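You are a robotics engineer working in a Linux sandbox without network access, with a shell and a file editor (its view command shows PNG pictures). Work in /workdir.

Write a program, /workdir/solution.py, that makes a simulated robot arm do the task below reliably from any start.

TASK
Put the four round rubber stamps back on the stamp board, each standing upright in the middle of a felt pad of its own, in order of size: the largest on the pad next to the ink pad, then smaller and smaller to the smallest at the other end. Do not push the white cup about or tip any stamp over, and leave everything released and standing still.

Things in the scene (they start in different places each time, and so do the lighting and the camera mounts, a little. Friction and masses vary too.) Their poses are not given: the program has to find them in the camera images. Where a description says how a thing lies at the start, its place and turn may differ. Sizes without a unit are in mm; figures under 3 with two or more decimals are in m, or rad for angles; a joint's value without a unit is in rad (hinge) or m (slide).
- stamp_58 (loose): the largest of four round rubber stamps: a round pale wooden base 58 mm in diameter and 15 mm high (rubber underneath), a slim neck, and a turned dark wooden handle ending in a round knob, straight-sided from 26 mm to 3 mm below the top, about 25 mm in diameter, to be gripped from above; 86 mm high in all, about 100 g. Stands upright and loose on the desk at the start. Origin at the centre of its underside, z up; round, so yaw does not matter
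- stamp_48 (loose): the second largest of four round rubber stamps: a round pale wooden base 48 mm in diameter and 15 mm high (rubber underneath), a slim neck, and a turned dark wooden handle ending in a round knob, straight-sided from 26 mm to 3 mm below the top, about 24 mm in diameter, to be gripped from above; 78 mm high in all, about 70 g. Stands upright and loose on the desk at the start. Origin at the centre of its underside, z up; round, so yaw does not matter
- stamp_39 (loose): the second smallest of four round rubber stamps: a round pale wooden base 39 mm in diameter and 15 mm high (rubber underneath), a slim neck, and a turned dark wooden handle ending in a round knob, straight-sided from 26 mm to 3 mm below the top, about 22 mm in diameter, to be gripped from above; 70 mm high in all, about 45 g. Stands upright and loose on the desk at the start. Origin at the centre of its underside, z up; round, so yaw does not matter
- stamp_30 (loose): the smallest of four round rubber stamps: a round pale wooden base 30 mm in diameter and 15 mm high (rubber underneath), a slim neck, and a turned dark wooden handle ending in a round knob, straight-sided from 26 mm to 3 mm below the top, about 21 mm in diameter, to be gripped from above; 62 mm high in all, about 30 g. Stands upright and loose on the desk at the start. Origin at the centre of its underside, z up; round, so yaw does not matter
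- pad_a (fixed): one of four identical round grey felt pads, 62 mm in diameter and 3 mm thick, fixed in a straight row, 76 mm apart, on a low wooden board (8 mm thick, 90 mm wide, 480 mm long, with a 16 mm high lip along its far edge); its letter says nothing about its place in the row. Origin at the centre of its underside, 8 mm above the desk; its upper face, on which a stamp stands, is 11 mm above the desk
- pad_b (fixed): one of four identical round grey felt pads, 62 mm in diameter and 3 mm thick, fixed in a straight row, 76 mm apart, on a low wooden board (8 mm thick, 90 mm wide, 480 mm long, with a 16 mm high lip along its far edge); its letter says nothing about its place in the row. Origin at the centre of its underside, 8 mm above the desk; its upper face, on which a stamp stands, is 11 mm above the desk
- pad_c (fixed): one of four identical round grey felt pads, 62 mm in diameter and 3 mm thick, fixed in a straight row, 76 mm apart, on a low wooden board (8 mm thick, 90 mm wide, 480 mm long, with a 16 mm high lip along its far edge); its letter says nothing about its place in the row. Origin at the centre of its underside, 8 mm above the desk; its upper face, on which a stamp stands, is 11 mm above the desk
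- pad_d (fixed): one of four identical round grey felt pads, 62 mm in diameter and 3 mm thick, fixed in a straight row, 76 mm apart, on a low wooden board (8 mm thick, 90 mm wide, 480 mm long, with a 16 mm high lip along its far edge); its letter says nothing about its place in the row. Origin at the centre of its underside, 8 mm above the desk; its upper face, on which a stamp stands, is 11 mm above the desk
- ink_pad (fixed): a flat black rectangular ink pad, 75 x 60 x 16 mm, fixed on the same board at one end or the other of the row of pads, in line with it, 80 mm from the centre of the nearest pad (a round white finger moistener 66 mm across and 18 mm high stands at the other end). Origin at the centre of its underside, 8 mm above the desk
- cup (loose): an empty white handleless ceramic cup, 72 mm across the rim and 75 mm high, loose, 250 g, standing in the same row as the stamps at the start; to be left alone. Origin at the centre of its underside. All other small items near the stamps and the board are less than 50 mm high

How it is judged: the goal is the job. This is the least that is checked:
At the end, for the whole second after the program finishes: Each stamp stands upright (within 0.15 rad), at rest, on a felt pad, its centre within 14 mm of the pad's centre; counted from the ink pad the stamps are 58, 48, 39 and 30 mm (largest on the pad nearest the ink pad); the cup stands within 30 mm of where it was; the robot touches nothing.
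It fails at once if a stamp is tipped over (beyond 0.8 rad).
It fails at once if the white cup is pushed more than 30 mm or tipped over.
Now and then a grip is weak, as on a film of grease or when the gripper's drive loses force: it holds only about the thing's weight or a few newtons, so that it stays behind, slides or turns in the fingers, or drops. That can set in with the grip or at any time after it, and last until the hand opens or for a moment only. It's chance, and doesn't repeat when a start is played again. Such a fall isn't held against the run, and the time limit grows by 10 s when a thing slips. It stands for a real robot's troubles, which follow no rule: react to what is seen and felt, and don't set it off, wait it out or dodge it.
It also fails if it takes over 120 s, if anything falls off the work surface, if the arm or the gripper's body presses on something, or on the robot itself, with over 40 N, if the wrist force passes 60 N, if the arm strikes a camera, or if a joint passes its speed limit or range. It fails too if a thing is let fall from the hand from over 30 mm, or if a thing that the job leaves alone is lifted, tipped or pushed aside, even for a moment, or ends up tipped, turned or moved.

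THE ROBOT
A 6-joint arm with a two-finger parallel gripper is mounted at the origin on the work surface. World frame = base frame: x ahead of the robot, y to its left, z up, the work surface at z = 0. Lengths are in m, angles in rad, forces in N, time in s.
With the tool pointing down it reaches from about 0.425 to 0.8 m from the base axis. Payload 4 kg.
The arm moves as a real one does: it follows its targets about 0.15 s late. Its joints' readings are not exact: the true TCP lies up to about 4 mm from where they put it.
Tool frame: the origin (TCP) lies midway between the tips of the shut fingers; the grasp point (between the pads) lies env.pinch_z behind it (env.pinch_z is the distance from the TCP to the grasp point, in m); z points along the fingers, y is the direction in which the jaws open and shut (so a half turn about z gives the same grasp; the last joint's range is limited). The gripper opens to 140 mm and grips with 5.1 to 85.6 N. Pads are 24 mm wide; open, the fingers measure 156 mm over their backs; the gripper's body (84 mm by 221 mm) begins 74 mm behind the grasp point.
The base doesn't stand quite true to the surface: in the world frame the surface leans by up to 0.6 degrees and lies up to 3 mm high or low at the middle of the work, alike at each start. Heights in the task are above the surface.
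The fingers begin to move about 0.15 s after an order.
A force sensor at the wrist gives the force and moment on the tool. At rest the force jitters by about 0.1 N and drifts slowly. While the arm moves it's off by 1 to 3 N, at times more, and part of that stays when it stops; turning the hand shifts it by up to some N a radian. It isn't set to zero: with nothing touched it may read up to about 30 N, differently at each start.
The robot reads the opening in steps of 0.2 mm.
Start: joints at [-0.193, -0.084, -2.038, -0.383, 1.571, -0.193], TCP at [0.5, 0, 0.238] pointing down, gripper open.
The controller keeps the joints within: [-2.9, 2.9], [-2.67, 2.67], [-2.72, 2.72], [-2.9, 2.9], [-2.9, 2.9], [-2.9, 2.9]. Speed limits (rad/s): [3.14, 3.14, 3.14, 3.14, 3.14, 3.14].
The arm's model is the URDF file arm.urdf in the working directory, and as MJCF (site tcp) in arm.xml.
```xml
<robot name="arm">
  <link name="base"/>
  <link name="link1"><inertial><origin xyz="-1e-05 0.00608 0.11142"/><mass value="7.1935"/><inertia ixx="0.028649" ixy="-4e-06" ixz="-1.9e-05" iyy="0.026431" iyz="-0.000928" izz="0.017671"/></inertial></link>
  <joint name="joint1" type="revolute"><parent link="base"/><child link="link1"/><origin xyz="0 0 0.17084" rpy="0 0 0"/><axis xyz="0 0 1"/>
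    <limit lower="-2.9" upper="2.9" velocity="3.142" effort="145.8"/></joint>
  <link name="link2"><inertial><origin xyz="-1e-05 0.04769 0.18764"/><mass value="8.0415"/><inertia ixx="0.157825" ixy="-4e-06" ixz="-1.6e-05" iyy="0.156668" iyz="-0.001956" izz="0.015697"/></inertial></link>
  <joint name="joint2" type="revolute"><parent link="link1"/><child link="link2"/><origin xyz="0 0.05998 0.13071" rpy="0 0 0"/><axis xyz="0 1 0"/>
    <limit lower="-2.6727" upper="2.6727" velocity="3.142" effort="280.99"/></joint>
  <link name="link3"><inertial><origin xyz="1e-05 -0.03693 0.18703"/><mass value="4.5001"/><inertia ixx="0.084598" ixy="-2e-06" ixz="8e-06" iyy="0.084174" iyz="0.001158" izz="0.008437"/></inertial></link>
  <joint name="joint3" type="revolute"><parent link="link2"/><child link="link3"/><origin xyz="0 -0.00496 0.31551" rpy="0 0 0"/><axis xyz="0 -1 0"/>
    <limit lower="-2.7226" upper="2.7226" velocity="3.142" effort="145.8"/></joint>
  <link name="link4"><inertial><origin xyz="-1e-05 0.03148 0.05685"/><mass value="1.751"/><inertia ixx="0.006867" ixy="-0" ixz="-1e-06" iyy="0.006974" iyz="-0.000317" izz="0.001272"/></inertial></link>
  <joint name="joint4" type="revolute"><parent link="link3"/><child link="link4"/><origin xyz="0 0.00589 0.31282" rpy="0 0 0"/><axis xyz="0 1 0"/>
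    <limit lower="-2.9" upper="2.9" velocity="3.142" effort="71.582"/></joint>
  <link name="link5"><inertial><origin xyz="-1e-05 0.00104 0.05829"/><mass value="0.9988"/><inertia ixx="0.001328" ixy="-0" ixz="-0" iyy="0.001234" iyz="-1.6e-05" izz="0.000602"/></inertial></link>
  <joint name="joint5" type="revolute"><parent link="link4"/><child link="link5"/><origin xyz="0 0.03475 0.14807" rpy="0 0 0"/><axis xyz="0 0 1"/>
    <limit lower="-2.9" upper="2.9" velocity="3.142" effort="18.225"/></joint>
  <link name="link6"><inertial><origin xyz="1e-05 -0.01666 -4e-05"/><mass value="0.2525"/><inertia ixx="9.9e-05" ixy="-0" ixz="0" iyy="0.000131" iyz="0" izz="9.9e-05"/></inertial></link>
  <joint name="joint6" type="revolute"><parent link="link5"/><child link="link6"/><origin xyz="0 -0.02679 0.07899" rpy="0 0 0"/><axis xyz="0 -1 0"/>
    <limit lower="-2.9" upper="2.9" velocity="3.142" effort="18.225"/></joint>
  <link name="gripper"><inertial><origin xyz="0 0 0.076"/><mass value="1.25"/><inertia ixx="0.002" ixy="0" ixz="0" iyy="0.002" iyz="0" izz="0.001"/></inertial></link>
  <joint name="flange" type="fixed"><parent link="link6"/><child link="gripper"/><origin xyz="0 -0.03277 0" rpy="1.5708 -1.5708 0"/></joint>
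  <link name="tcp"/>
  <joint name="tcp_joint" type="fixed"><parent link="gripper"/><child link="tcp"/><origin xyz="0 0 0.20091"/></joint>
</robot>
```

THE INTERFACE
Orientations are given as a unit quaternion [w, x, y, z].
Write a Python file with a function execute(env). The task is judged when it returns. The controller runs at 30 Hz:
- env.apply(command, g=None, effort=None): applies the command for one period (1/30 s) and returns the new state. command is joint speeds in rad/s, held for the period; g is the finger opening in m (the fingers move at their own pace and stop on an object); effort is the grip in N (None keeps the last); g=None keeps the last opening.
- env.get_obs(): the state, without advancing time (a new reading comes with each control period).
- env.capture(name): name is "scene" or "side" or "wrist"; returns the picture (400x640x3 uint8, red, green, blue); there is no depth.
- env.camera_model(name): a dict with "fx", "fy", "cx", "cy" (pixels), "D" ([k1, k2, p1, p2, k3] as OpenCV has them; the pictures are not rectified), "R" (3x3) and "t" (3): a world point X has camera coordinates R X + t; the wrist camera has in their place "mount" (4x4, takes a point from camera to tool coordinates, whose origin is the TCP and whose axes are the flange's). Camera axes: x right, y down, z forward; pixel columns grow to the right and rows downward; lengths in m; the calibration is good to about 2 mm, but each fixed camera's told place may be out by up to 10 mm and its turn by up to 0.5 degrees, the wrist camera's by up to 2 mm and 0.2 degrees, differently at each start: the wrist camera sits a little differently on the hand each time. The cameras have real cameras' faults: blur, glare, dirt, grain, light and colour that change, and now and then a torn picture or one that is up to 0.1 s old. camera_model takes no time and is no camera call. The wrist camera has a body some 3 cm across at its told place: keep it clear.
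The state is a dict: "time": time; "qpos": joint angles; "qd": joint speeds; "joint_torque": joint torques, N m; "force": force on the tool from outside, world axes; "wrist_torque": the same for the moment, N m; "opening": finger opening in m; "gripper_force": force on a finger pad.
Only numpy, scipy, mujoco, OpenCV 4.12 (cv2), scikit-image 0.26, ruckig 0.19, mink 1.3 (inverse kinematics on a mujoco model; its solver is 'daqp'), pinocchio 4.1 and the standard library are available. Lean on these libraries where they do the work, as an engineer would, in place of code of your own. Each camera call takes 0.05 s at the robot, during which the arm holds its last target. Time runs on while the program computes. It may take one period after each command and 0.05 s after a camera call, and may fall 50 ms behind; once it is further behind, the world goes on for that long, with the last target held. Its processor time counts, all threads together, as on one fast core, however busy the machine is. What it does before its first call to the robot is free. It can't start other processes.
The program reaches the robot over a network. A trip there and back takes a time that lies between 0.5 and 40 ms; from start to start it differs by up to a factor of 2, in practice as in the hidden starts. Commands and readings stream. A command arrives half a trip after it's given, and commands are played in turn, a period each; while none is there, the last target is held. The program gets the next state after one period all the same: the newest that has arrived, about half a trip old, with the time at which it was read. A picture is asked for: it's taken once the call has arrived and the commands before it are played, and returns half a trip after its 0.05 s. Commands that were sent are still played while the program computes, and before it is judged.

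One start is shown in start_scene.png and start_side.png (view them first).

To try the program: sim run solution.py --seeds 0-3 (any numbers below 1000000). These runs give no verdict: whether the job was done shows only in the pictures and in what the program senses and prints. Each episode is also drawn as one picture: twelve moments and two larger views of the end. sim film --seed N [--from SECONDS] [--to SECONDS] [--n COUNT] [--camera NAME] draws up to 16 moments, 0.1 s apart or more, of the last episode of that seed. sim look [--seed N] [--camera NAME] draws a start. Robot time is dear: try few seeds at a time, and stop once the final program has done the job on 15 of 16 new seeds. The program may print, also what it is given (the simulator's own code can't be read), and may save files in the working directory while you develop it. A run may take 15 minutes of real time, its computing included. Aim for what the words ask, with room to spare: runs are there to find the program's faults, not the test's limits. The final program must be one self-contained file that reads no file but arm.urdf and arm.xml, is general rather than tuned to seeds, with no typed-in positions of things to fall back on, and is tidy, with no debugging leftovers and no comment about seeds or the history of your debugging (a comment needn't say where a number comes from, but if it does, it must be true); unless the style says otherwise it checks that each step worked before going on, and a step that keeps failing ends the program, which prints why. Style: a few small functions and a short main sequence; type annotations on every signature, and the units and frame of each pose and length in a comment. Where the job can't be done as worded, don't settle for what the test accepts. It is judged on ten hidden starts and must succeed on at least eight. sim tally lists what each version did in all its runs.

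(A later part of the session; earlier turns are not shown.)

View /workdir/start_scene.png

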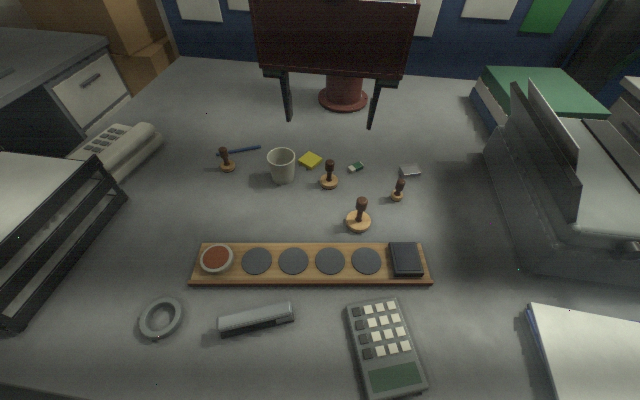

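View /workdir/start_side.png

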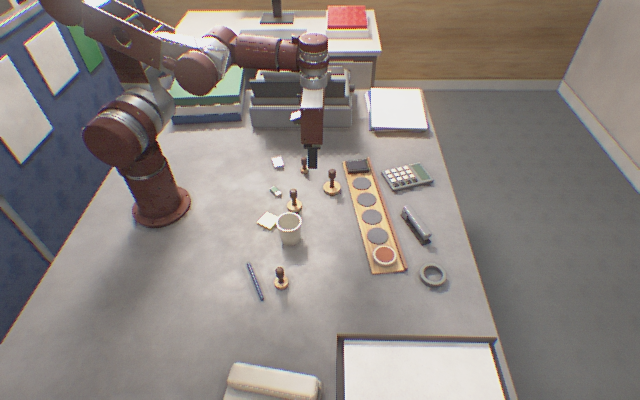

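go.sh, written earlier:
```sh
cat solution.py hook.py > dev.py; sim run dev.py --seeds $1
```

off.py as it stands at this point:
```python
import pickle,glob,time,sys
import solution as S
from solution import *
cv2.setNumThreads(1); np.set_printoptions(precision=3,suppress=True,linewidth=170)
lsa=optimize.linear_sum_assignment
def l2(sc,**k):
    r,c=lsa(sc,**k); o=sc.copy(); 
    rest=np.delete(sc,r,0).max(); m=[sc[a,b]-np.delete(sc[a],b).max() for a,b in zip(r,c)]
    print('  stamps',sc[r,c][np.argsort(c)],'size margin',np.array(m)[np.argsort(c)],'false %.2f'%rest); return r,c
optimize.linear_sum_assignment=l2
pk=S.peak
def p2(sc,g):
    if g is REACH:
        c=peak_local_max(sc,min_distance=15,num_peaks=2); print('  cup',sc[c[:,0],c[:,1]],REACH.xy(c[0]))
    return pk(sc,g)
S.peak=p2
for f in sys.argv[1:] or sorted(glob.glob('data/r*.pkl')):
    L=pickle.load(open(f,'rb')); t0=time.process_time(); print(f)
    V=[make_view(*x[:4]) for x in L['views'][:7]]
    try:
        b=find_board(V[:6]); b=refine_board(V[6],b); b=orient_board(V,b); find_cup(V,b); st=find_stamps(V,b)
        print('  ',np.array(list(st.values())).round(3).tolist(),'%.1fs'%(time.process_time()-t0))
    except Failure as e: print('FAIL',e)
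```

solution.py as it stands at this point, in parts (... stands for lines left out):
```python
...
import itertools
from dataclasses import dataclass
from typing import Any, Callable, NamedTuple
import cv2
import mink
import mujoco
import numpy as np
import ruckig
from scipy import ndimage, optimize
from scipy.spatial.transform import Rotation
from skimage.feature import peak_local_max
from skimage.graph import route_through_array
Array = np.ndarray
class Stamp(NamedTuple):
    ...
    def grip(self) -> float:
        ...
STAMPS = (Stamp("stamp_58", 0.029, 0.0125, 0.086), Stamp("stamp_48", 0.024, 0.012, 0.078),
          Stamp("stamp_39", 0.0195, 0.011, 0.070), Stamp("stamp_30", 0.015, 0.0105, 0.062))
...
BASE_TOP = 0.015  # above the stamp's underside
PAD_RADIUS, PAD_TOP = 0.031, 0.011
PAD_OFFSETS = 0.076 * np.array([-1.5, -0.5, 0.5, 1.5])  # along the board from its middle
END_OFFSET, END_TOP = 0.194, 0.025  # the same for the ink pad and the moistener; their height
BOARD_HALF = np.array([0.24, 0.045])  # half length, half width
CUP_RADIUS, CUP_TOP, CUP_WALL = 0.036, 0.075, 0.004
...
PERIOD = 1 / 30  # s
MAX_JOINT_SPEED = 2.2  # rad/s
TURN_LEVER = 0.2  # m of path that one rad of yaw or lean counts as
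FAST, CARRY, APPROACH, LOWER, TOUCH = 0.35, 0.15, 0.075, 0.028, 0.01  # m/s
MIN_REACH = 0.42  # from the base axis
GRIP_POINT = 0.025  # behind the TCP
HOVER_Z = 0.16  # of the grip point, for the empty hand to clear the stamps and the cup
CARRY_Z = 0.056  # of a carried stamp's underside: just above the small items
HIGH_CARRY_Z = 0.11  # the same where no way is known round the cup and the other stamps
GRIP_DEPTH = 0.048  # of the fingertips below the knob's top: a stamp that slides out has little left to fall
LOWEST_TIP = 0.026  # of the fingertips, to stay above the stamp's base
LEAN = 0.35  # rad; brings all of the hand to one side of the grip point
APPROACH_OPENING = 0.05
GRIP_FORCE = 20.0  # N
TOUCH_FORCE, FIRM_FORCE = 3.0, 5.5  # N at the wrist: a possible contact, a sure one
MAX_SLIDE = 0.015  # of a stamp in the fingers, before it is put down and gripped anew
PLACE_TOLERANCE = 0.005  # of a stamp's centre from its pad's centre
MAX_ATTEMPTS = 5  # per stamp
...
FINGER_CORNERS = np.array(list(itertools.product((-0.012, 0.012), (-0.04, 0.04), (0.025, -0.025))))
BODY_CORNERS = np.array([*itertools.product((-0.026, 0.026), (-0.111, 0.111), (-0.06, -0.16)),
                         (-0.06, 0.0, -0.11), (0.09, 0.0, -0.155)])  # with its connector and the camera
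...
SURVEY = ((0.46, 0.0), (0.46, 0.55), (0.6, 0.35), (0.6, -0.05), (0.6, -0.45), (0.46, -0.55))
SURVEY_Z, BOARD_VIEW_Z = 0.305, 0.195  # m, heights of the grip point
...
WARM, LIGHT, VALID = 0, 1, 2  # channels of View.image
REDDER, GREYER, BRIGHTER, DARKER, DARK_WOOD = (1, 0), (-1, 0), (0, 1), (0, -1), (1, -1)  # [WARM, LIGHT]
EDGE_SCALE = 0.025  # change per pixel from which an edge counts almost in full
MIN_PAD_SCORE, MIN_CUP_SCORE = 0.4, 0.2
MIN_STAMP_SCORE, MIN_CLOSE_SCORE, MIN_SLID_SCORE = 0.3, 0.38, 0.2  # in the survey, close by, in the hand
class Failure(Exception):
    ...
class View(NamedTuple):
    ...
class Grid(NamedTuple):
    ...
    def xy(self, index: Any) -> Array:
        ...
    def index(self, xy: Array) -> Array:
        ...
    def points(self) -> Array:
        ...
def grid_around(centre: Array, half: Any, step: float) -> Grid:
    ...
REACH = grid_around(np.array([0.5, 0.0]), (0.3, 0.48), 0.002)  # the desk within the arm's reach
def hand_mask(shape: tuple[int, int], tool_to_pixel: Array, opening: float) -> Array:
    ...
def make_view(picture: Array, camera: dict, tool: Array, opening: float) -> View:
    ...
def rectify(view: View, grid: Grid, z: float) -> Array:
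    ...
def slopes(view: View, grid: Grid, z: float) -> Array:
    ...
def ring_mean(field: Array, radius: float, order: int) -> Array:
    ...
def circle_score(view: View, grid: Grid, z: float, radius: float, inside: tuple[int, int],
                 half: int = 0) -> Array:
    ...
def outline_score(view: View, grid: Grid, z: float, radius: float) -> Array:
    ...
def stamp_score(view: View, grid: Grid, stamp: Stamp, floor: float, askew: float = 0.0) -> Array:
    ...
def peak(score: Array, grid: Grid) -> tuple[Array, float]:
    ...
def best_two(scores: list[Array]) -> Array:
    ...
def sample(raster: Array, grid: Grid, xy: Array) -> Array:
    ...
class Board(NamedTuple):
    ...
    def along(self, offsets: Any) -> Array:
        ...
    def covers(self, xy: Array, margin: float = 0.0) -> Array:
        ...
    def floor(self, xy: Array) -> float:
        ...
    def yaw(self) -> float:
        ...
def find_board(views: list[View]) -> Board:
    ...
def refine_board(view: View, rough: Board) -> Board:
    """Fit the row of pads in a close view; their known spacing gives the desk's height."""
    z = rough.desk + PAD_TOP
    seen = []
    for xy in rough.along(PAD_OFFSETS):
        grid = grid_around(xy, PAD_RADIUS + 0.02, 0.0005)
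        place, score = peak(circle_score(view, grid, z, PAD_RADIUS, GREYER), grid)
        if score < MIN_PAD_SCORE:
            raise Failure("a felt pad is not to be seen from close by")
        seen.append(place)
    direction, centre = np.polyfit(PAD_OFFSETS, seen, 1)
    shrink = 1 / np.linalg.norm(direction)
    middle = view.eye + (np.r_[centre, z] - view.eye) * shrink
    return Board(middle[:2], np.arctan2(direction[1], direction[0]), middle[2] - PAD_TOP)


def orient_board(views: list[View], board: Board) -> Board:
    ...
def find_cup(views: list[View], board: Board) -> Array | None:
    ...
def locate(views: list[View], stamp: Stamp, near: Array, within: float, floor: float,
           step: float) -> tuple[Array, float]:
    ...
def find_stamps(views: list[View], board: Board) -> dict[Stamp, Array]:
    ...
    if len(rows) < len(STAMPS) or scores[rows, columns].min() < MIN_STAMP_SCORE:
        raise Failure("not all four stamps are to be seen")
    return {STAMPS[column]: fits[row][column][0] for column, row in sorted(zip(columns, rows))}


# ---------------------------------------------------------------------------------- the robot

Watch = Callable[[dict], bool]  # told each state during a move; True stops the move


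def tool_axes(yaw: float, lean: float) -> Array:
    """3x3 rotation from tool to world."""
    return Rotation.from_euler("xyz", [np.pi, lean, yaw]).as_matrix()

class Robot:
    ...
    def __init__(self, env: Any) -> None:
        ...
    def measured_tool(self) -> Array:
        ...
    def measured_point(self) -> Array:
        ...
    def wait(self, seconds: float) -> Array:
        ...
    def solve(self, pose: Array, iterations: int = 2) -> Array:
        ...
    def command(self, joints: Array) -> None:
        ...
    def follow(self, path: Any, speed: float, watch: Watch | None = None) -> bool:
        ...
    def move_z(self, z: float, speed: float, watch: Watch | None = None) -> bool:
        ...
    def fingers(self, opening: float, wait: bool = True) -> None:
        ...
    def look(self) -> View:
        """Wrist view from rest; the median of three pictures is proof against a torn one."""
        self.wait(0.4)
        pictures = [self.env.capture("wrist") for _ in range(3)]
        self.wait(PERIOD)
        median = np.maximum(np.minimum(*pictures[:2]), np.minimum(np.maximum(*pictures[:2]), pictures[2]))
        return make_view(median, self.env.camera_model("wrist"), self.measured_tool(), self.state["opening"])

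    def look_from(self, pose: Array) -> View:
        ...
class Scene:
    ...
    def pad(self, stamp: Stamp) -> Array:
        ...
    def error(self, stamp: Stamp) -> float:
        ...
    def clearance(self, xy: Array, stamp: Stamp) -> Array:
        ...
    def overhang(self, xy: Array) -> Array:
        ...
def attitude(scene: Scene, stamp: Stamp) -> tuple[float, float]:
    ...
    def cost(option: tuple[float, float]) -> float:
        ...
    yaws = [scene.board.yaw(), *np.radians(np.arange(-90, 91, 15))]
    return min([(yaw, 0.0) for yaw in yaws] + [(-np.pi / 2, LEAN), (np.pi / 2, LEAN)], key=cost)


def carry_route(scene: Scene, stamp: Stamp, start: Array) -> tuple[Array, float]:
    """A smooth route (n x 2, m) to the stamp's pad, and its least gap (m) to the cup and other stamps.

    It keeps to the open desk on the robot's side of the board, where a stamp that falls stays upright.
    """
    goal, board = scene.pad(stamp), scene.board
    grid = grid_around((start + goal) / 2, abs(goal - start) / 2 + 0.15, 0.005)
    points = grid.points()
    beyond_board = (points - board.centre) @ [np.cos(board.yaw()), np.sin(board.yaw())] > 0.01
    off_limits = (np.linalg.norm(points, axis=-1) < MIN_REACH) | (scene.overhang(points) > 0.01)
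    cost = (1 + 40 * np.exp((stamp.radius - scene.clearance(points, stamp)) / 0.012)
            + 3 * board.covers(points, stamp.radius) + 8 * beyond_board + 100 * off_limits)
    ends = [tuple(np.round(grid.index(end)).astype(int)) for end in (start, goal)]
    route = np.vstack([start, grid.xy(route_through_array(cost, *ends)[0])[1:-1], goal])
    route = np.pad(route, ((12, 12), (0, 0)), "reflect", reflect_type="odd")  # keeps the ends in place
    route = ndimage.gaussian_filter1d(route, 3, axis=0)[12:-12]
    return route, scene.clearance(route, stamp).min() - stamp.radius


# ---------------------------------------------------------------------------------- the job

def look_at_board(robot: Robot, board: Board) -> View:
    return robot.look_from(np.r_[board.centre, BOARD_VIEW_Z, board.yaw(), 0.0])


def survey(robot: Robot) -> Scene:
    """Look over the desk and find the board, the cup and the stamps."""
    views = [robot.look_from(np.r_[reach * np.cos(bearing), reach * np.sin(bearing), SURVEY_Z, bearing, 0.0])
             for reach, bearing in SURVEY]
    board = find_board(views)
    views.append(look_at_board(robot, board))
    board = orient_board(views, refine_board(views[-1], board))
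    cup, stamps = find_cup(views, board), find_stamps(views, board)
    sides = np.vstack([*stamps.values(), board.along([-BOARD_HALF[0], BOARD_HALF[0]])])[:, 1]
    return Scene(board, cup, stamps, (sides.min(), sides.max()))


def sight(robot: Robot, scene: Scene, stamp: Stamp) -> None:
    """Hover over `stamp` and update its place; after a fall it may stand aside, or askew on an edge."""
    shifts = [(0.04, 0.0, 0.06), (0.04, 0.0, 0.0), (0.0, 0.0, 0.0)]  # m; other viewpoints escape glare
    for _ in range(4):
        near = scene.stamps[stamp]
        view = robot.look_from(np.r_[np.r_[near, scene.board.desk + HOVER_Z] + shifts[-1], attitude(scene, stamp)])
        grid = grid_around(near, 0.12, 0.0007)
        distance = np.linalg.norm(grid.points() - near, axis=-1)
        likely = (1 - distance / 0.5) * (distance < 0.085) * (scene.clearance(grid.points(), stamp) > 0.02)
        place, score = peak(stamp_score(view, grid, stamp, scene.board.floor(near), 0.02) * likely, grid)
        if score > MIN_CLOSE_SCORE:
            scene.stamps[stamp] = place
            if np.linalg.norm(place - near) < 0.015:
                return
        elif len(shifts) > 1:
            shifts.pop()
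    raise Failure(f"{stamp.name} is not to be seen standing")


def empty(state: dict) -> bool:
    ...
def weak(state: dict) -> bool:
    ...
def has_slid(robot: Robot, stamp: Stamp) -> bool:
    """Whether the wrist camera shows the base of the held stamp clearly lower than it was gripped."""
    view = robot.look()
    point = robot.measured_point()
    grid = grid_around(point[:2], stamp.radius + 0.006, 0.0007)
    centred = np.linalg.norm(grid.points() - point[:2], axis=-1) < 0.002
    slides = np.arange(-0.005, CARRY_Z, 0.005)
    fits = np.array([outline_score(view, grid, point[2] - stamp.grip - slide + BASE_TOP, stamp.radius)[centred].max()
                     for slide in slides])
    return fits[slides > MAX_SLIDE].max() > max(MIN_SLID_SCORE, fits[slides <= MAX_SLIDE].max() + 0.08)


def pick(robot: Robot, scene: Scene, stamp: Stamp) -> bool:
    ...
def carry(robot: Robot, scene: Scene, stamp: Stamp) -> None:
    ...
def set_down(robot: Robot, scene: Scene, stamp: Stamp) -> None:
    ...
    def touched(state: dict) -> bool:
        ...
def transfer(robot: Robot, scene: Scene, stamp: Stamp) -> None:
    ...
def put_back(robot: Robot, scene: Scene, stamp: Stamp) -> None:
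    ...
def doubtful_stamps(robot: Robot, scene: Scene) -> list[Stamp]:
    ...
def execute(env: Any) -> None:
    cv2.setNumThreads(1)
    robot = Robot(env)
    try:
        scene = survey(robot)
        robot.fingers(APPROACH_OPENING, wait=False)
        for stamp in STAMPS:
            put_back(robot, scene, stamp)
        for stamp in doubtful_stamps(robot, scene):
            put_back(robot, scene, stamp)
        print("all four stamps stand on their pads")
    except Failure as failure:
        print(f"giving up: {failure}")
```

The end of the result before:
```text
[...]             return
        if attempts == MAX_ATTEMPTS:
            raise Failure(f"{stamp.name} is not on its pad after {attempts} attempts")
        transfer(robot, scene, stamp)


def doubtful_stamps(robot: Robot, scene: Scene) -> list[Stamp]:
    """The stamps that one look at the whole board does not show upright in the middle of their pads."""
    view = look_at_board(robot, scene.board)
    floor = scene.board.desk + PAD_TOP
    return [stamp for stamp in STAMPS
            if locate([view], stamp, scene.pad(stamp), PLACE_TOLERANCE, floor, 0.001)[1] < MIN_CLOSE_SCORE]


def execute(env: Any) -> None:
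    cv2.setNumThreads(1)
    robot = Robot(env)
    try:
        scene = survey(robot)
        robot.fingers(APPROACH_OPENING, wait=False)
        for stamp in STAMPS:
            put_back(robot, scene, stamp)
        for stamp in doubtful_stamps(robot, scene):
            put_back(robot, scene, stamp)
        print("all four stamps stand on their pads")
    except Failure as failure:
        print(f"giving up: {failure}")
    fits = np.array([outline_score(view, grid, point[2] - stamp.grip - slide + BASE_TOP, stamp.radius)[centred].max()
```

```bash
cd /workdir; python - <<'E'
s=open('solution.py').read()
def rep(a,b):
    global s
    assert a in s,a
    s=s.replace(a,b)
rep("where a stamp that falls stays upright.","the least harmful place for a fall.")
rep("is proof against a torn one","guards against a torn one")
rep("brings all of the hand","brings nearly all of the hand")
rep('''    seen = []
    for xy in rough.along(PAD_OFFSETS):
        grid = grid_around(xy, PAD_RADIUS + 0.02, 0.0005)
        place, score = peak(circle_score(view, grid, z, PAD_RADIUS, GREYER), grid)
        if score < MIN_PAD_SCORE:
            raise Failure("a felt pad is not to be seen from close by")
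        seen.append(place)
    direction, centre = np.polyfit(PAD_OFFSETS, seen, 1)
''','''    seen = {}
    for offset in PAD_OFFSETS:
        grid = grid_around(rough.along(offset), PAD_RADIUS + 0.02, 0.0005)
        place, score = peak(circle_score(view, grid, z, PAD_RADIUS, GREYER), grid)
        if score > MIN_PAD_SCORE:
            seen[offset] = place
    if len(seen) < 3:
        raise Failure("the felt pads are not to be seen from close by")
    direction, centre = np.polyfit(list(seen), list(seen.values()), 1)
''')
rep('''def survey(robot: Robot) -> Scene:
    """Look over the desk and find the board, the cup and the stamps."""
    views = [robot.look_from(np.r_[reach * np.cos(bearing), reach * np.sin(bearing), SURVEY_Z, bearing, 0.0])
''','''def survey(robot: Robot, z: float) -> Scene:
    """Look over the desk from height z (m) and find the board, the cup and the stamps."""
    views = [robot.look_from(np.r_[reach * np.cos(bearing), reach * np.sin(bearing), z, bearing, 0.0])
''')
rep('''def sight(''','''def find_scene(robot: Robot) -> Scene:
    """Survey the desk; if that fails, once more from higher up."""
    try:
        return survey(robot, SURVEY_Z)
    except Failure as failure:
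        print(f"looking again: {failure}")
        return survey(robot, SURVEY_Z + 0.05)


def sight(''')
rep("scene = survey(robot)","scene = find_scene(robot)")
rep('''    fits = np.array([outline_score(view, grid, point[2] - stamp.grip - slide + BASE_TOP, stamp.radius)[centred].max()
                     for slide in slides])
''','''    base_top = point[2] - stamp.grip + BASE_TOP
    fits = np.array([outline_score(view, grid, base_top - slide, stamp.radius)[centred].max() for slide in slides])
''')
rep('''        view = robot.look_from(np.r_[np.r_[near, scene.board.desk + HOVER_Z] + shifts[-1], attitude(scene, stamp)])
''','''        above = np.r_[near, scene.board.desk + HOVER_Z]
        view = robot.look_from(np.r_[above + shifts[-1], attitude(scene, stamp)])
''')
rep('''Watch = Callable''','''Watch = Callable''')
open('solution.py','w').write(s)
E
python - <<'E'
import pickle,glob
import solution as S
from solution import *
for f in sorted(glob.glob('data/r*.pkl'))[2::2]:
    L=pickle.load(open(f,'rb')); V=[make_view(*x[:4]) for x in L['views'][:7]]
    b=refine_board(V[6],find_board(V[:6]))
    p=[circle_score(V[6],g,b.desk+PAD_TOP,PAD_RADIUS,GREYER).max() for g in [grid_around(x,.04,.001) for x in b.along(PAD_OFFSETS)]]
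    m=[max(circle_score(v,grid_around(e,.045,.001),b.desk+END_TOP,r,REDDER)[38:53,38:53].max() for r in (.024,.026,.028) for v in V) for e in b.along([-END_OFFSET,END_OFFSET])]
    print(np.round(p,2),np.round(m,2))
E
sim run solution.py --seeds 100-107
```

```text
[0.91 0.92 0.92 0.91] [0.07 0.97]
[0.95 0.95 0.94 0.94] [0.   0.97]
[0.93 0.93 0.93 0.92] [0.03 0.97]
[0.86 0.82 0.91 0.92] [0.04 0.97]
[0.89 0.92 0.93 0.92] [0.97 0.01]
[0.94 0.94 0.94 0.92] [0.05 0.96]
[0.91 0.92 0.92 0.91] [0.97 0.07]
[0.94 0.94 0.94 0.94] [0.03 0.98]
[0.94 0.95 0.95 0.94] [0.97 0.18]
[0.91 0.89 0.92 0.92] [0.96 0.04]
[0.92 0.92 0.92 0.92] [0.02 0.97]
[0.91 0.89 0.92 0.92] [0.96 0.03]
seed 100: ran (79.96 s, 4.33 s of it while the program computed)
  peaks (forces smoothed over 0.04 s; joint_speed as a share of its limit): {'wrist_N': 21.54, 'joint_speed': 0.51}
  printed:
    stamp_58 stands 0.7 mm from the centre of its pad
    stamp_48 stands 2.8 mm from the centre of its pad
    stamp_39 stands 0.0 mm from the centre of its pad
    stamp_30 stands 0.0 mm from the centre of its pad
    all four stamps stand on their pads
seed 101: ran (80.72 s, 4.29 s of it while the program computed)
  peaks (forces smoothed over 0.04 s; joint_speed as a share of its limit): {'wrist_N': 18.06, 'joint_speed': 0.51}
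  printed:
    stamp_58 stands 0.0 mm from the centre of its pad
    stamp_48 stands 0.0 mm from the centre of its pad
    stamp_39 stands 1.0 mm from the centre of its pad
    stamp_30 stands 0.0 mm from the centre of its pad
    all four stamps stand on their pads
seed 102: ran (78.24 s, 4.48 s of it while the program computed)
  peaks (forces smoothed over 0.04 s; joint_speed as a share of its limit): {'wrist_N': 20.54, 'joint_speed': 0.47}
  printed:
    stamp_58 stands 2.2 mm from the centre of its pad
    stamp_48 stands 0.0 mm from the centre of its pad
    stamp_39 stands 0.0 mm from the centre of its pad
    stamp_30 stands 0.7 mm from the centre of its pad
    all four stamps stand on their pads
seed 103: ran (81.86 s, 4.75 s of it while the program computed)
  peaks (forces smoothed over 0.04 s; joint_speed as a share of its limit): {'wrist_N': 17.19, 'joint_speed': 0.55}
  printed:
    stamp_58 stands 3.6 mm from the centre of its pad
    stamp_48 stands 0.7 mm from the centre of its pad
    stamp_39 stands 2.1 mm from the centre of its pad
    stamp_30 stands 1.6 mm from the centre of its pad
    all four stamps stand on their pads
seed 104: ran (78.31 s, 4.46 s of it while the program computed)
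  peaks (forces smoothed over 0.04 s; joint_speed as a share of its limit): {'wrist_N': 15.34, 'joint_speed': 0.49}
  printed:
    stamp_58 stands 0.7 mm from the centre of its pad
    stamp_48 stands 1.0 mm from the centre of its pad
    stamp_39 stands 0.0 mm from the centre of its pad
    stamp_30 stands 0.7 mm from the centre of its pad
    all four stamps stand on their pads
seed 105: ran (81.92 s, 5.17 s of it while the program computed)
  peaks (forces smoothed over 0.04 s; joint_speed as a share of its limit): {'wrist_N': 15.71, 'joint_speed': 0.5}
  printed:
    stamp_58 stands 0.7 mm from the centre of its pad
    stamp_48 stands 4.0 mm from the centre of its pad
    stamp_39 stands 2.9 mm from the centre of its pad
    stamp_30 stands 0.7 mm from the centre of its pad
    all four stamps stand on their pads
seed 106: ran (83.98 s, 4.75 s of it while the program computed)
  peaks (forces smoothed over 0.04 s; joint_speed as a share of its limit): {'wrist_N': 15.46, 'joint_speed': 0.51}
  printed:
    stamp_58 stands 1.6 mm from the centre of its pad
    stamp_48 stands 1.4 mm from the centre of its pad
    stamp_39 stands 0.0 mm from the centre of its pad
    stamp_30 stands 1.6 mm from the centre of its pad
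    all four stamps stand on their pads
seed 107: ran (76.21 s, 4.89 s of it while the program computed)
  peaks (forces smoothed over 0.04 s; joint_speed as a share of its limit): {'wrist_N': 21.67, 'joint_speed': 0.49}
  printed:
    stamp_58 stands 1.0 mm from the centre of its pad
    stamp_48 stands 1.0 mm from the centre of its pad
    stamp_39 stands 2.5 mm from the centre of its pad
    stamp_30 stands 0.0 mm from the centre of its pad
    all four stamps stand on their pads
seed 100 drawn, picture: /workdir/pics/film_44_100.png
seed 101 drawn, picture: /workdir/pics/film_44_101.png
seed 102 drawn, picture: /workdir/pics/film_44_102.png
seed 103 drawn, picture: /workdir/pics/film_44_103.png
seed 104 drawn, picture: /workdir/pics/film_44_104.png
seed 105 drawn, picture: /workdir/pics/film_44_105.png
seed 106 drawn, picture: /workdir/pics/film_44_106.png
seed 107 drawn, picture: /workdir/pics/film_44_107.png
8 run
```

```bash
cd /workdir; sim run solution.py --seeds 108-115; python - <<'E'
import cv2,numpy as np,glob
ims=[cv2.imread(glob.glob(f'pics/film_*_{s}.png')[0]) for s in range(100,116)]
a=[cv2.resize(i[675:,:600][60:330],(480,216)) for i in ims]
cv2.imwrite('m.png',np.vstack([np.hstack(a[i:i+4]) for i in range(0,16,4)]))
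a=[cv2.resize(np.hstack([i[:225,:300][60:190,40:270],i[450:675,900:][60:190,40:270]]),None,fx=1.4,fy=1.4,interpolation=2) for i in ims]; a+= [a[0]*0]*2
cv2.imwrite('m2.png',np.vstack([np.hstack(a[i:i+3]) for i in range(0,18,3)]))
E
sim tally
```

View /workdir/m.png

View /workdir/m2.png

```text
seed 108: ran (79.15 s, 4.28 s of it while the program computed)
  peaks (forces smoothed over 0.04 s; joint_speed as a share of its limit): {'wrist_N': 16.51, 'joint_speed': 0.47}
  printed:
    stamp_58 stands 1.0 mm from the centre of its pad
    stamp_48 stands 0.7 mm from the centre of its pad
    stamp_39 stands 1.0 mm from the centre of its pad
    stamp_30 stands 2.9 mm from the centre of its pad
    all four stamps stand on their pads
seed 109: ran (82.33 s, 4.77 s of it while the program computed)
  peaks (forces smoothed over 0.04 s; joint_speed as a share of its limit): {'wrist_N': 11.61, 'joint_speed': 0.5}
  printed:
    stamp_58 stands 3.5 mm from the centre of its pad
    stamp_48 stands 1.0 mm from the centre of its pad
    stamp_39 stands 2.9 mm from the centre of its pad
    stamp_30 stands 1.4 mm from the centre of its pad
    all four stamps stand on their pads
seed 110: ran (82.53 s, 4.54 s of it while the program computed)
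  peaks (forces smoothed over 0.04 s; joint_speed as a share of its limit): {'wrist_N': 18.24, 'joint_speed': 0.55}
  printed:
    stamp_58 stands 1.4 mm from the centre of its pad
    stamp_48 stands 1.0 mm from the centre of its pad
    stamp_39 stands 2.0 mm from the centre of its pad
    stamp_30 stands 1.4 mm from the centre of its pad
    all four stamps stand on their pads
seed 111: ran (77.66 s, 4.82 s of it while the program computed)
  peaks (forces smoothed over 0.04 s; joint_speed as a share of its limit): {'wrist_N': 12.46, 'joint_speed': 0.49}
  printed:
    stamp_58 stands 1.0 mm from the centre of its pad
    stamp_48 stands 0.7 mm from the centre of its pad
    stamp_39 stands 1.6 mm from the centre of its pad
    stamp_30 stands 1.6 mm from the centre of its pad
    all four stamps stand on their pads
seed 112: ran (85.28 s, 5.43 s of it while the program computed)
  peaks (forces smoothed over 0.04 s; joint_speed as a share of its limit): {'wrist_N': 14.6, 'joint_speed': 0.52}
  printed:
    stamp_58 stands 1.4 mm from the centre of its pad
    stamp_48 is not in the fingers
    stamp_48 stands 1.0 mm from the centre of its pad
    stamp_39 stands 3.0 mm from the centre of its pad
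    stamp_30 stands 0.7 mm from the centre of its pad
    all four stamps stand on their pads
seed 113: ran (81.76 s, 4.89 s of it while the program computed)
  peaks (forces smoothed over 0.04 s; joint_speed as a share of its limit): {'wrist_N': 13.23, 'joint_speed': 0.57}
  printed:
    stamp_58 stands 1.6 mm from the centre of its pad
    stamp_48 stands 1.4 mm from the centre of its pad
    stamp_39 stands 1.4 mm from the centre of its pad
    stamp_30 stands 4.9 mm from the centre of its pad
    all four stamps stand on their pads
seed 114: ran (81.23 s, 4.22 s of it while the program computed)
  peaks (forces smoothed over 0.04 s; joint_speed as a share of its limit): {'wrist_N': 14.67, 'joint_speed': 0.54}
  printed:
    stamp_58 stands 1.4 mm from the centre of its pad
    stamp_48 stands 0.0 mm from the centre of its pad
    stamp_39 stands 0.0 mm from the centre of its pad
    stamp_30 stands 1.6 mm from the centre of its pad
    all four stamps stand on their pads
seed 115: ran (76.18 s, 4.44 s of it while the program computed)
  peaks (forces smoothed over 0.04 s; joint_speed as a share of its limit): {'wrist_N': 15.33, 'joint_speed': 0.54}
  printed:
    stamp_58 stands 2.1 mm from the centre of its pad
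    stamp_48 stands 0.7 mm from the centre of its pad
    stamp_39 stands 0.0 mm from the centre of its pad
    stamp_30 stands 0.0 mm from the centre of its pad
    all four stamps stand on their pads
seed 108 drawn, picture: /workdir/pics/film_52_108.png
seed 109 drawn, picture: /workdir/pics/film_52_109.png
seed 110 drawn, picture: /workdir/pics/film_52_110.png
seed 111 drawn, picture: /workdir/pics/film_52_111.png
seed 112 drawn, picture: /workdir/pics/film_52_112.png
seed 113 drawn, picture: /workdir/pics/film_52_113.png
seed 114 drawn, picture: /workdir/pics/film_52_114.png
seed 115 drawn, picture: /workdir/pics/film_52_115.png
8 run
version 1, p0.py: 1 runs, on seeds 0; peak wrist force 0 N, highest fall 0 mm, largest shift of a thing to be left alone 0 mm
version 2, p1.py: 5 runs, on seeds 1-5; peak wrist force 1 N, highest fall 0 mm, largest shift of a thing to be left alone 0 mm
version 3, dev.py: 2 runs, on seeds 0-1; peak wrist force 12 N, highest fall 3 mm, largest shift of a thing to be left alone 0 mm
version 4, dev.py: 4 runs, on seeds 0-3; peak wrist force 13 N, highest fall 0 mm, largest shift of a thing to be left alone 0 mm
version 5, dev.py: 7 runs, on seeds 2,4-9; peak wrist force 44 N, highest fall 0 mm, largest shift of a thing to be left alone 0 mm
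version 6, dev.py: 3 runs, on seeds 2,8-9; peak wrist force 19 N, highest fall 0 mm, largest shift of a thing to be left alone 0 mm
version 7, dev2.py: 2 runs, on seeds 10-11; peak wrist force 2 N, highest fall 37 mm, largest shift of a thing to be left alone 0 mm
version 8, dev2.py: 2 runs, on seeds 11-12; peak wrist force 2 N, highest fall 44 mm, largest shift of a thing to be left alone 0 mm
version 9, dev3.py: 2 runs, on seeds 11-12; peak wrist force 3 N, highest fall 30 mm, largest shift of a thing to be left alone 0 mm
version 10, dev.py: 6 runs, on seeds 10-15; peak wrist force 20 N, highest fall 0 mm, largest shift of a thing to be left alone 0 mm
version 11, dev2.py: 2 runs, on seeds 11-12; peak wrist force 38 N, highest fall 10 mm, largest shift of a thing to be left alone 0 mm
version 12, solution.py as it stands: 16 runs, on seeds 100-115; peak wrist force 22 N, highest fall 13 mm, largest shift of a thing to be left alone 0 mm
```

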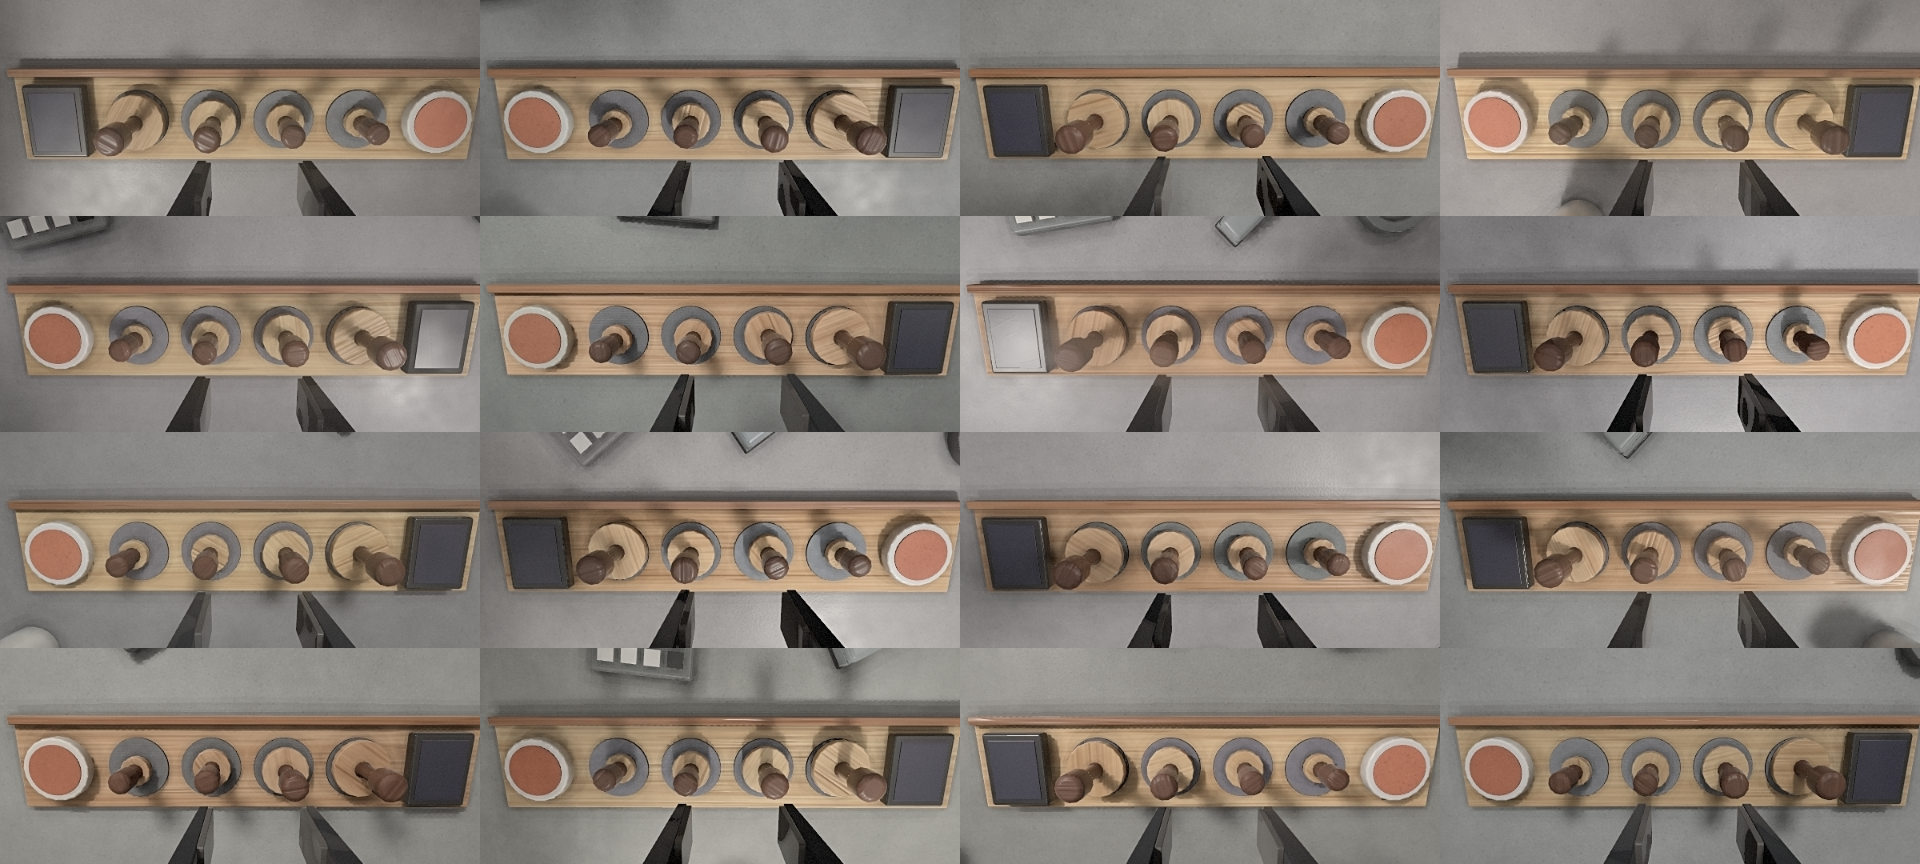

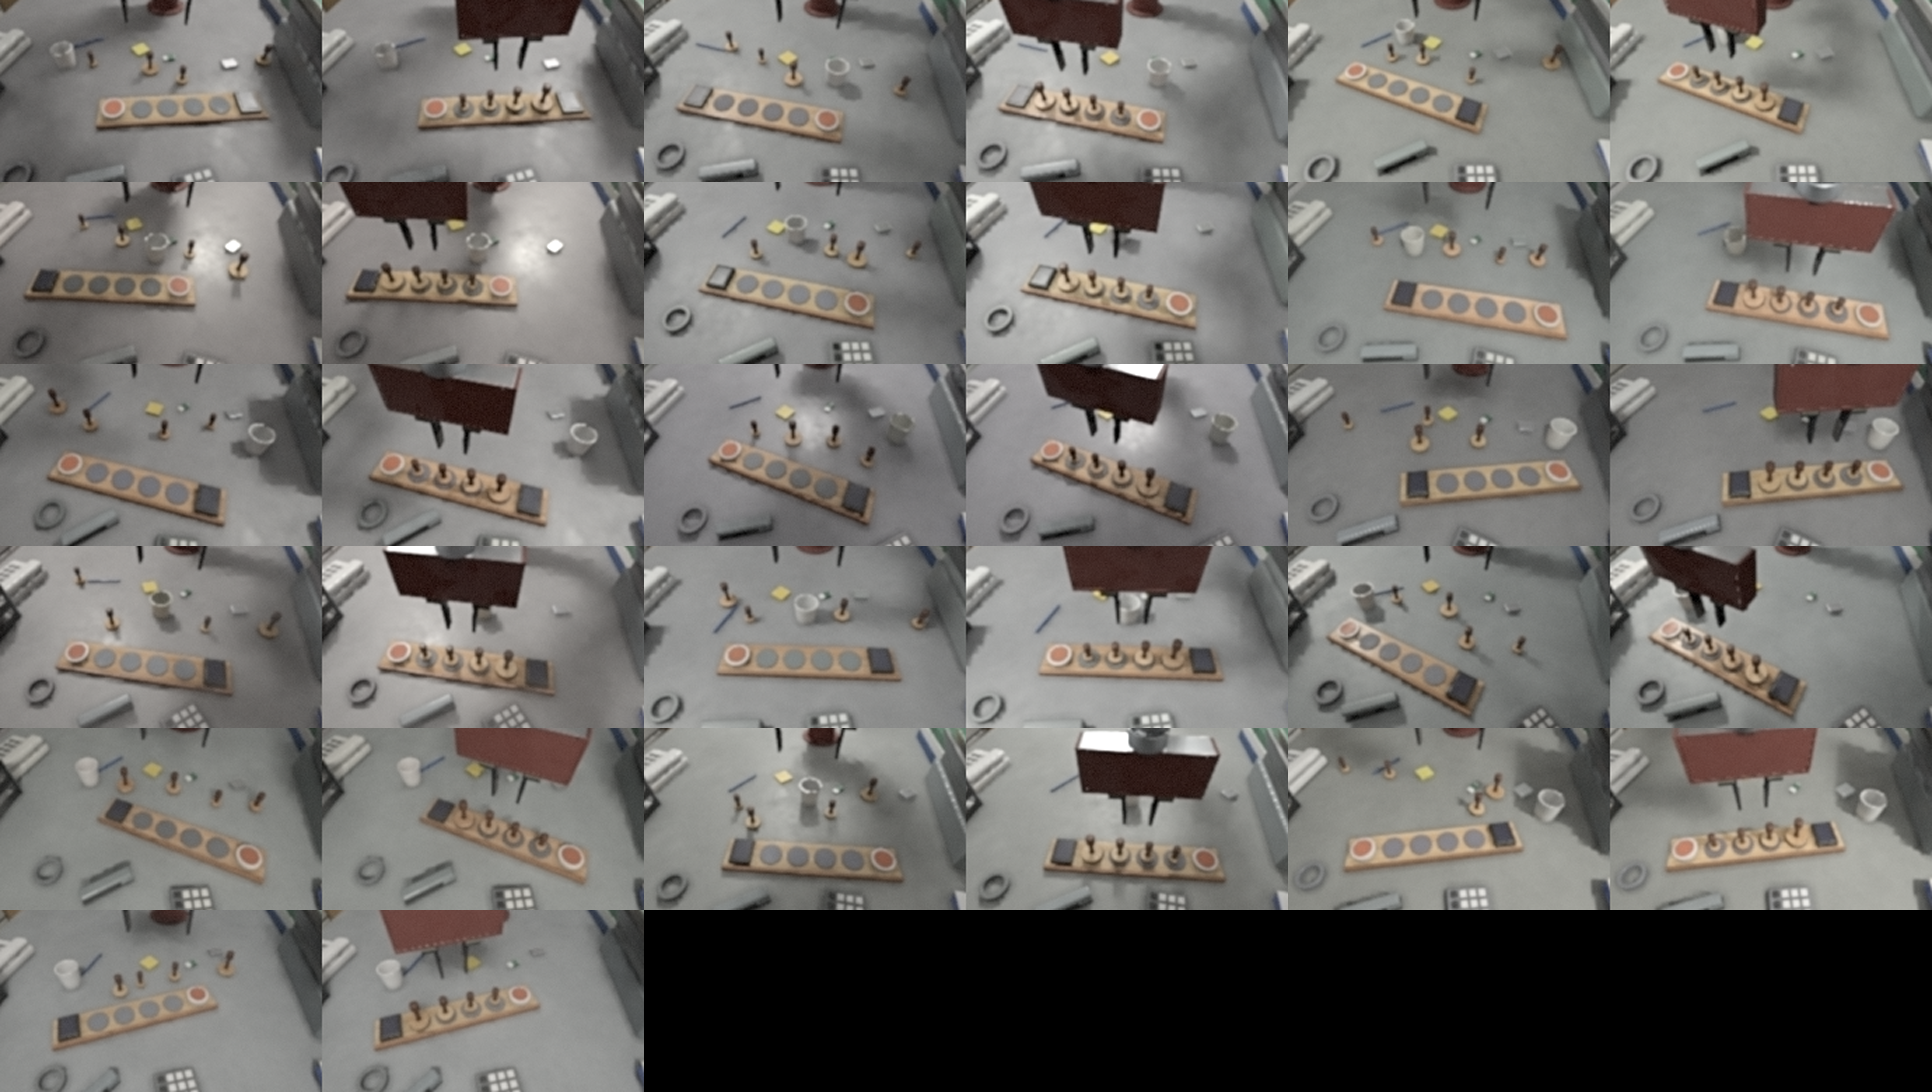

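```bash
cd /workdir; rm -rf data __pycache__ p0.py p1.py t.py t2.py t3.py tri.py v.py v5*.png w0.png m.png m2.png lg.py off*.py hook.py inj.py drop.py dev*.py go.sh; ls; sim tally | tail -1
```

```text
arm.urdf
arm.xml
pics
solution.py
start_scene.png
start_side.png
version 12, solution.py as it stands: 16 runs, on seeds 100-115; peak wrist force 22 N, highest fall 13 mm, largest shift of a thing to be left alone 0 mm
```

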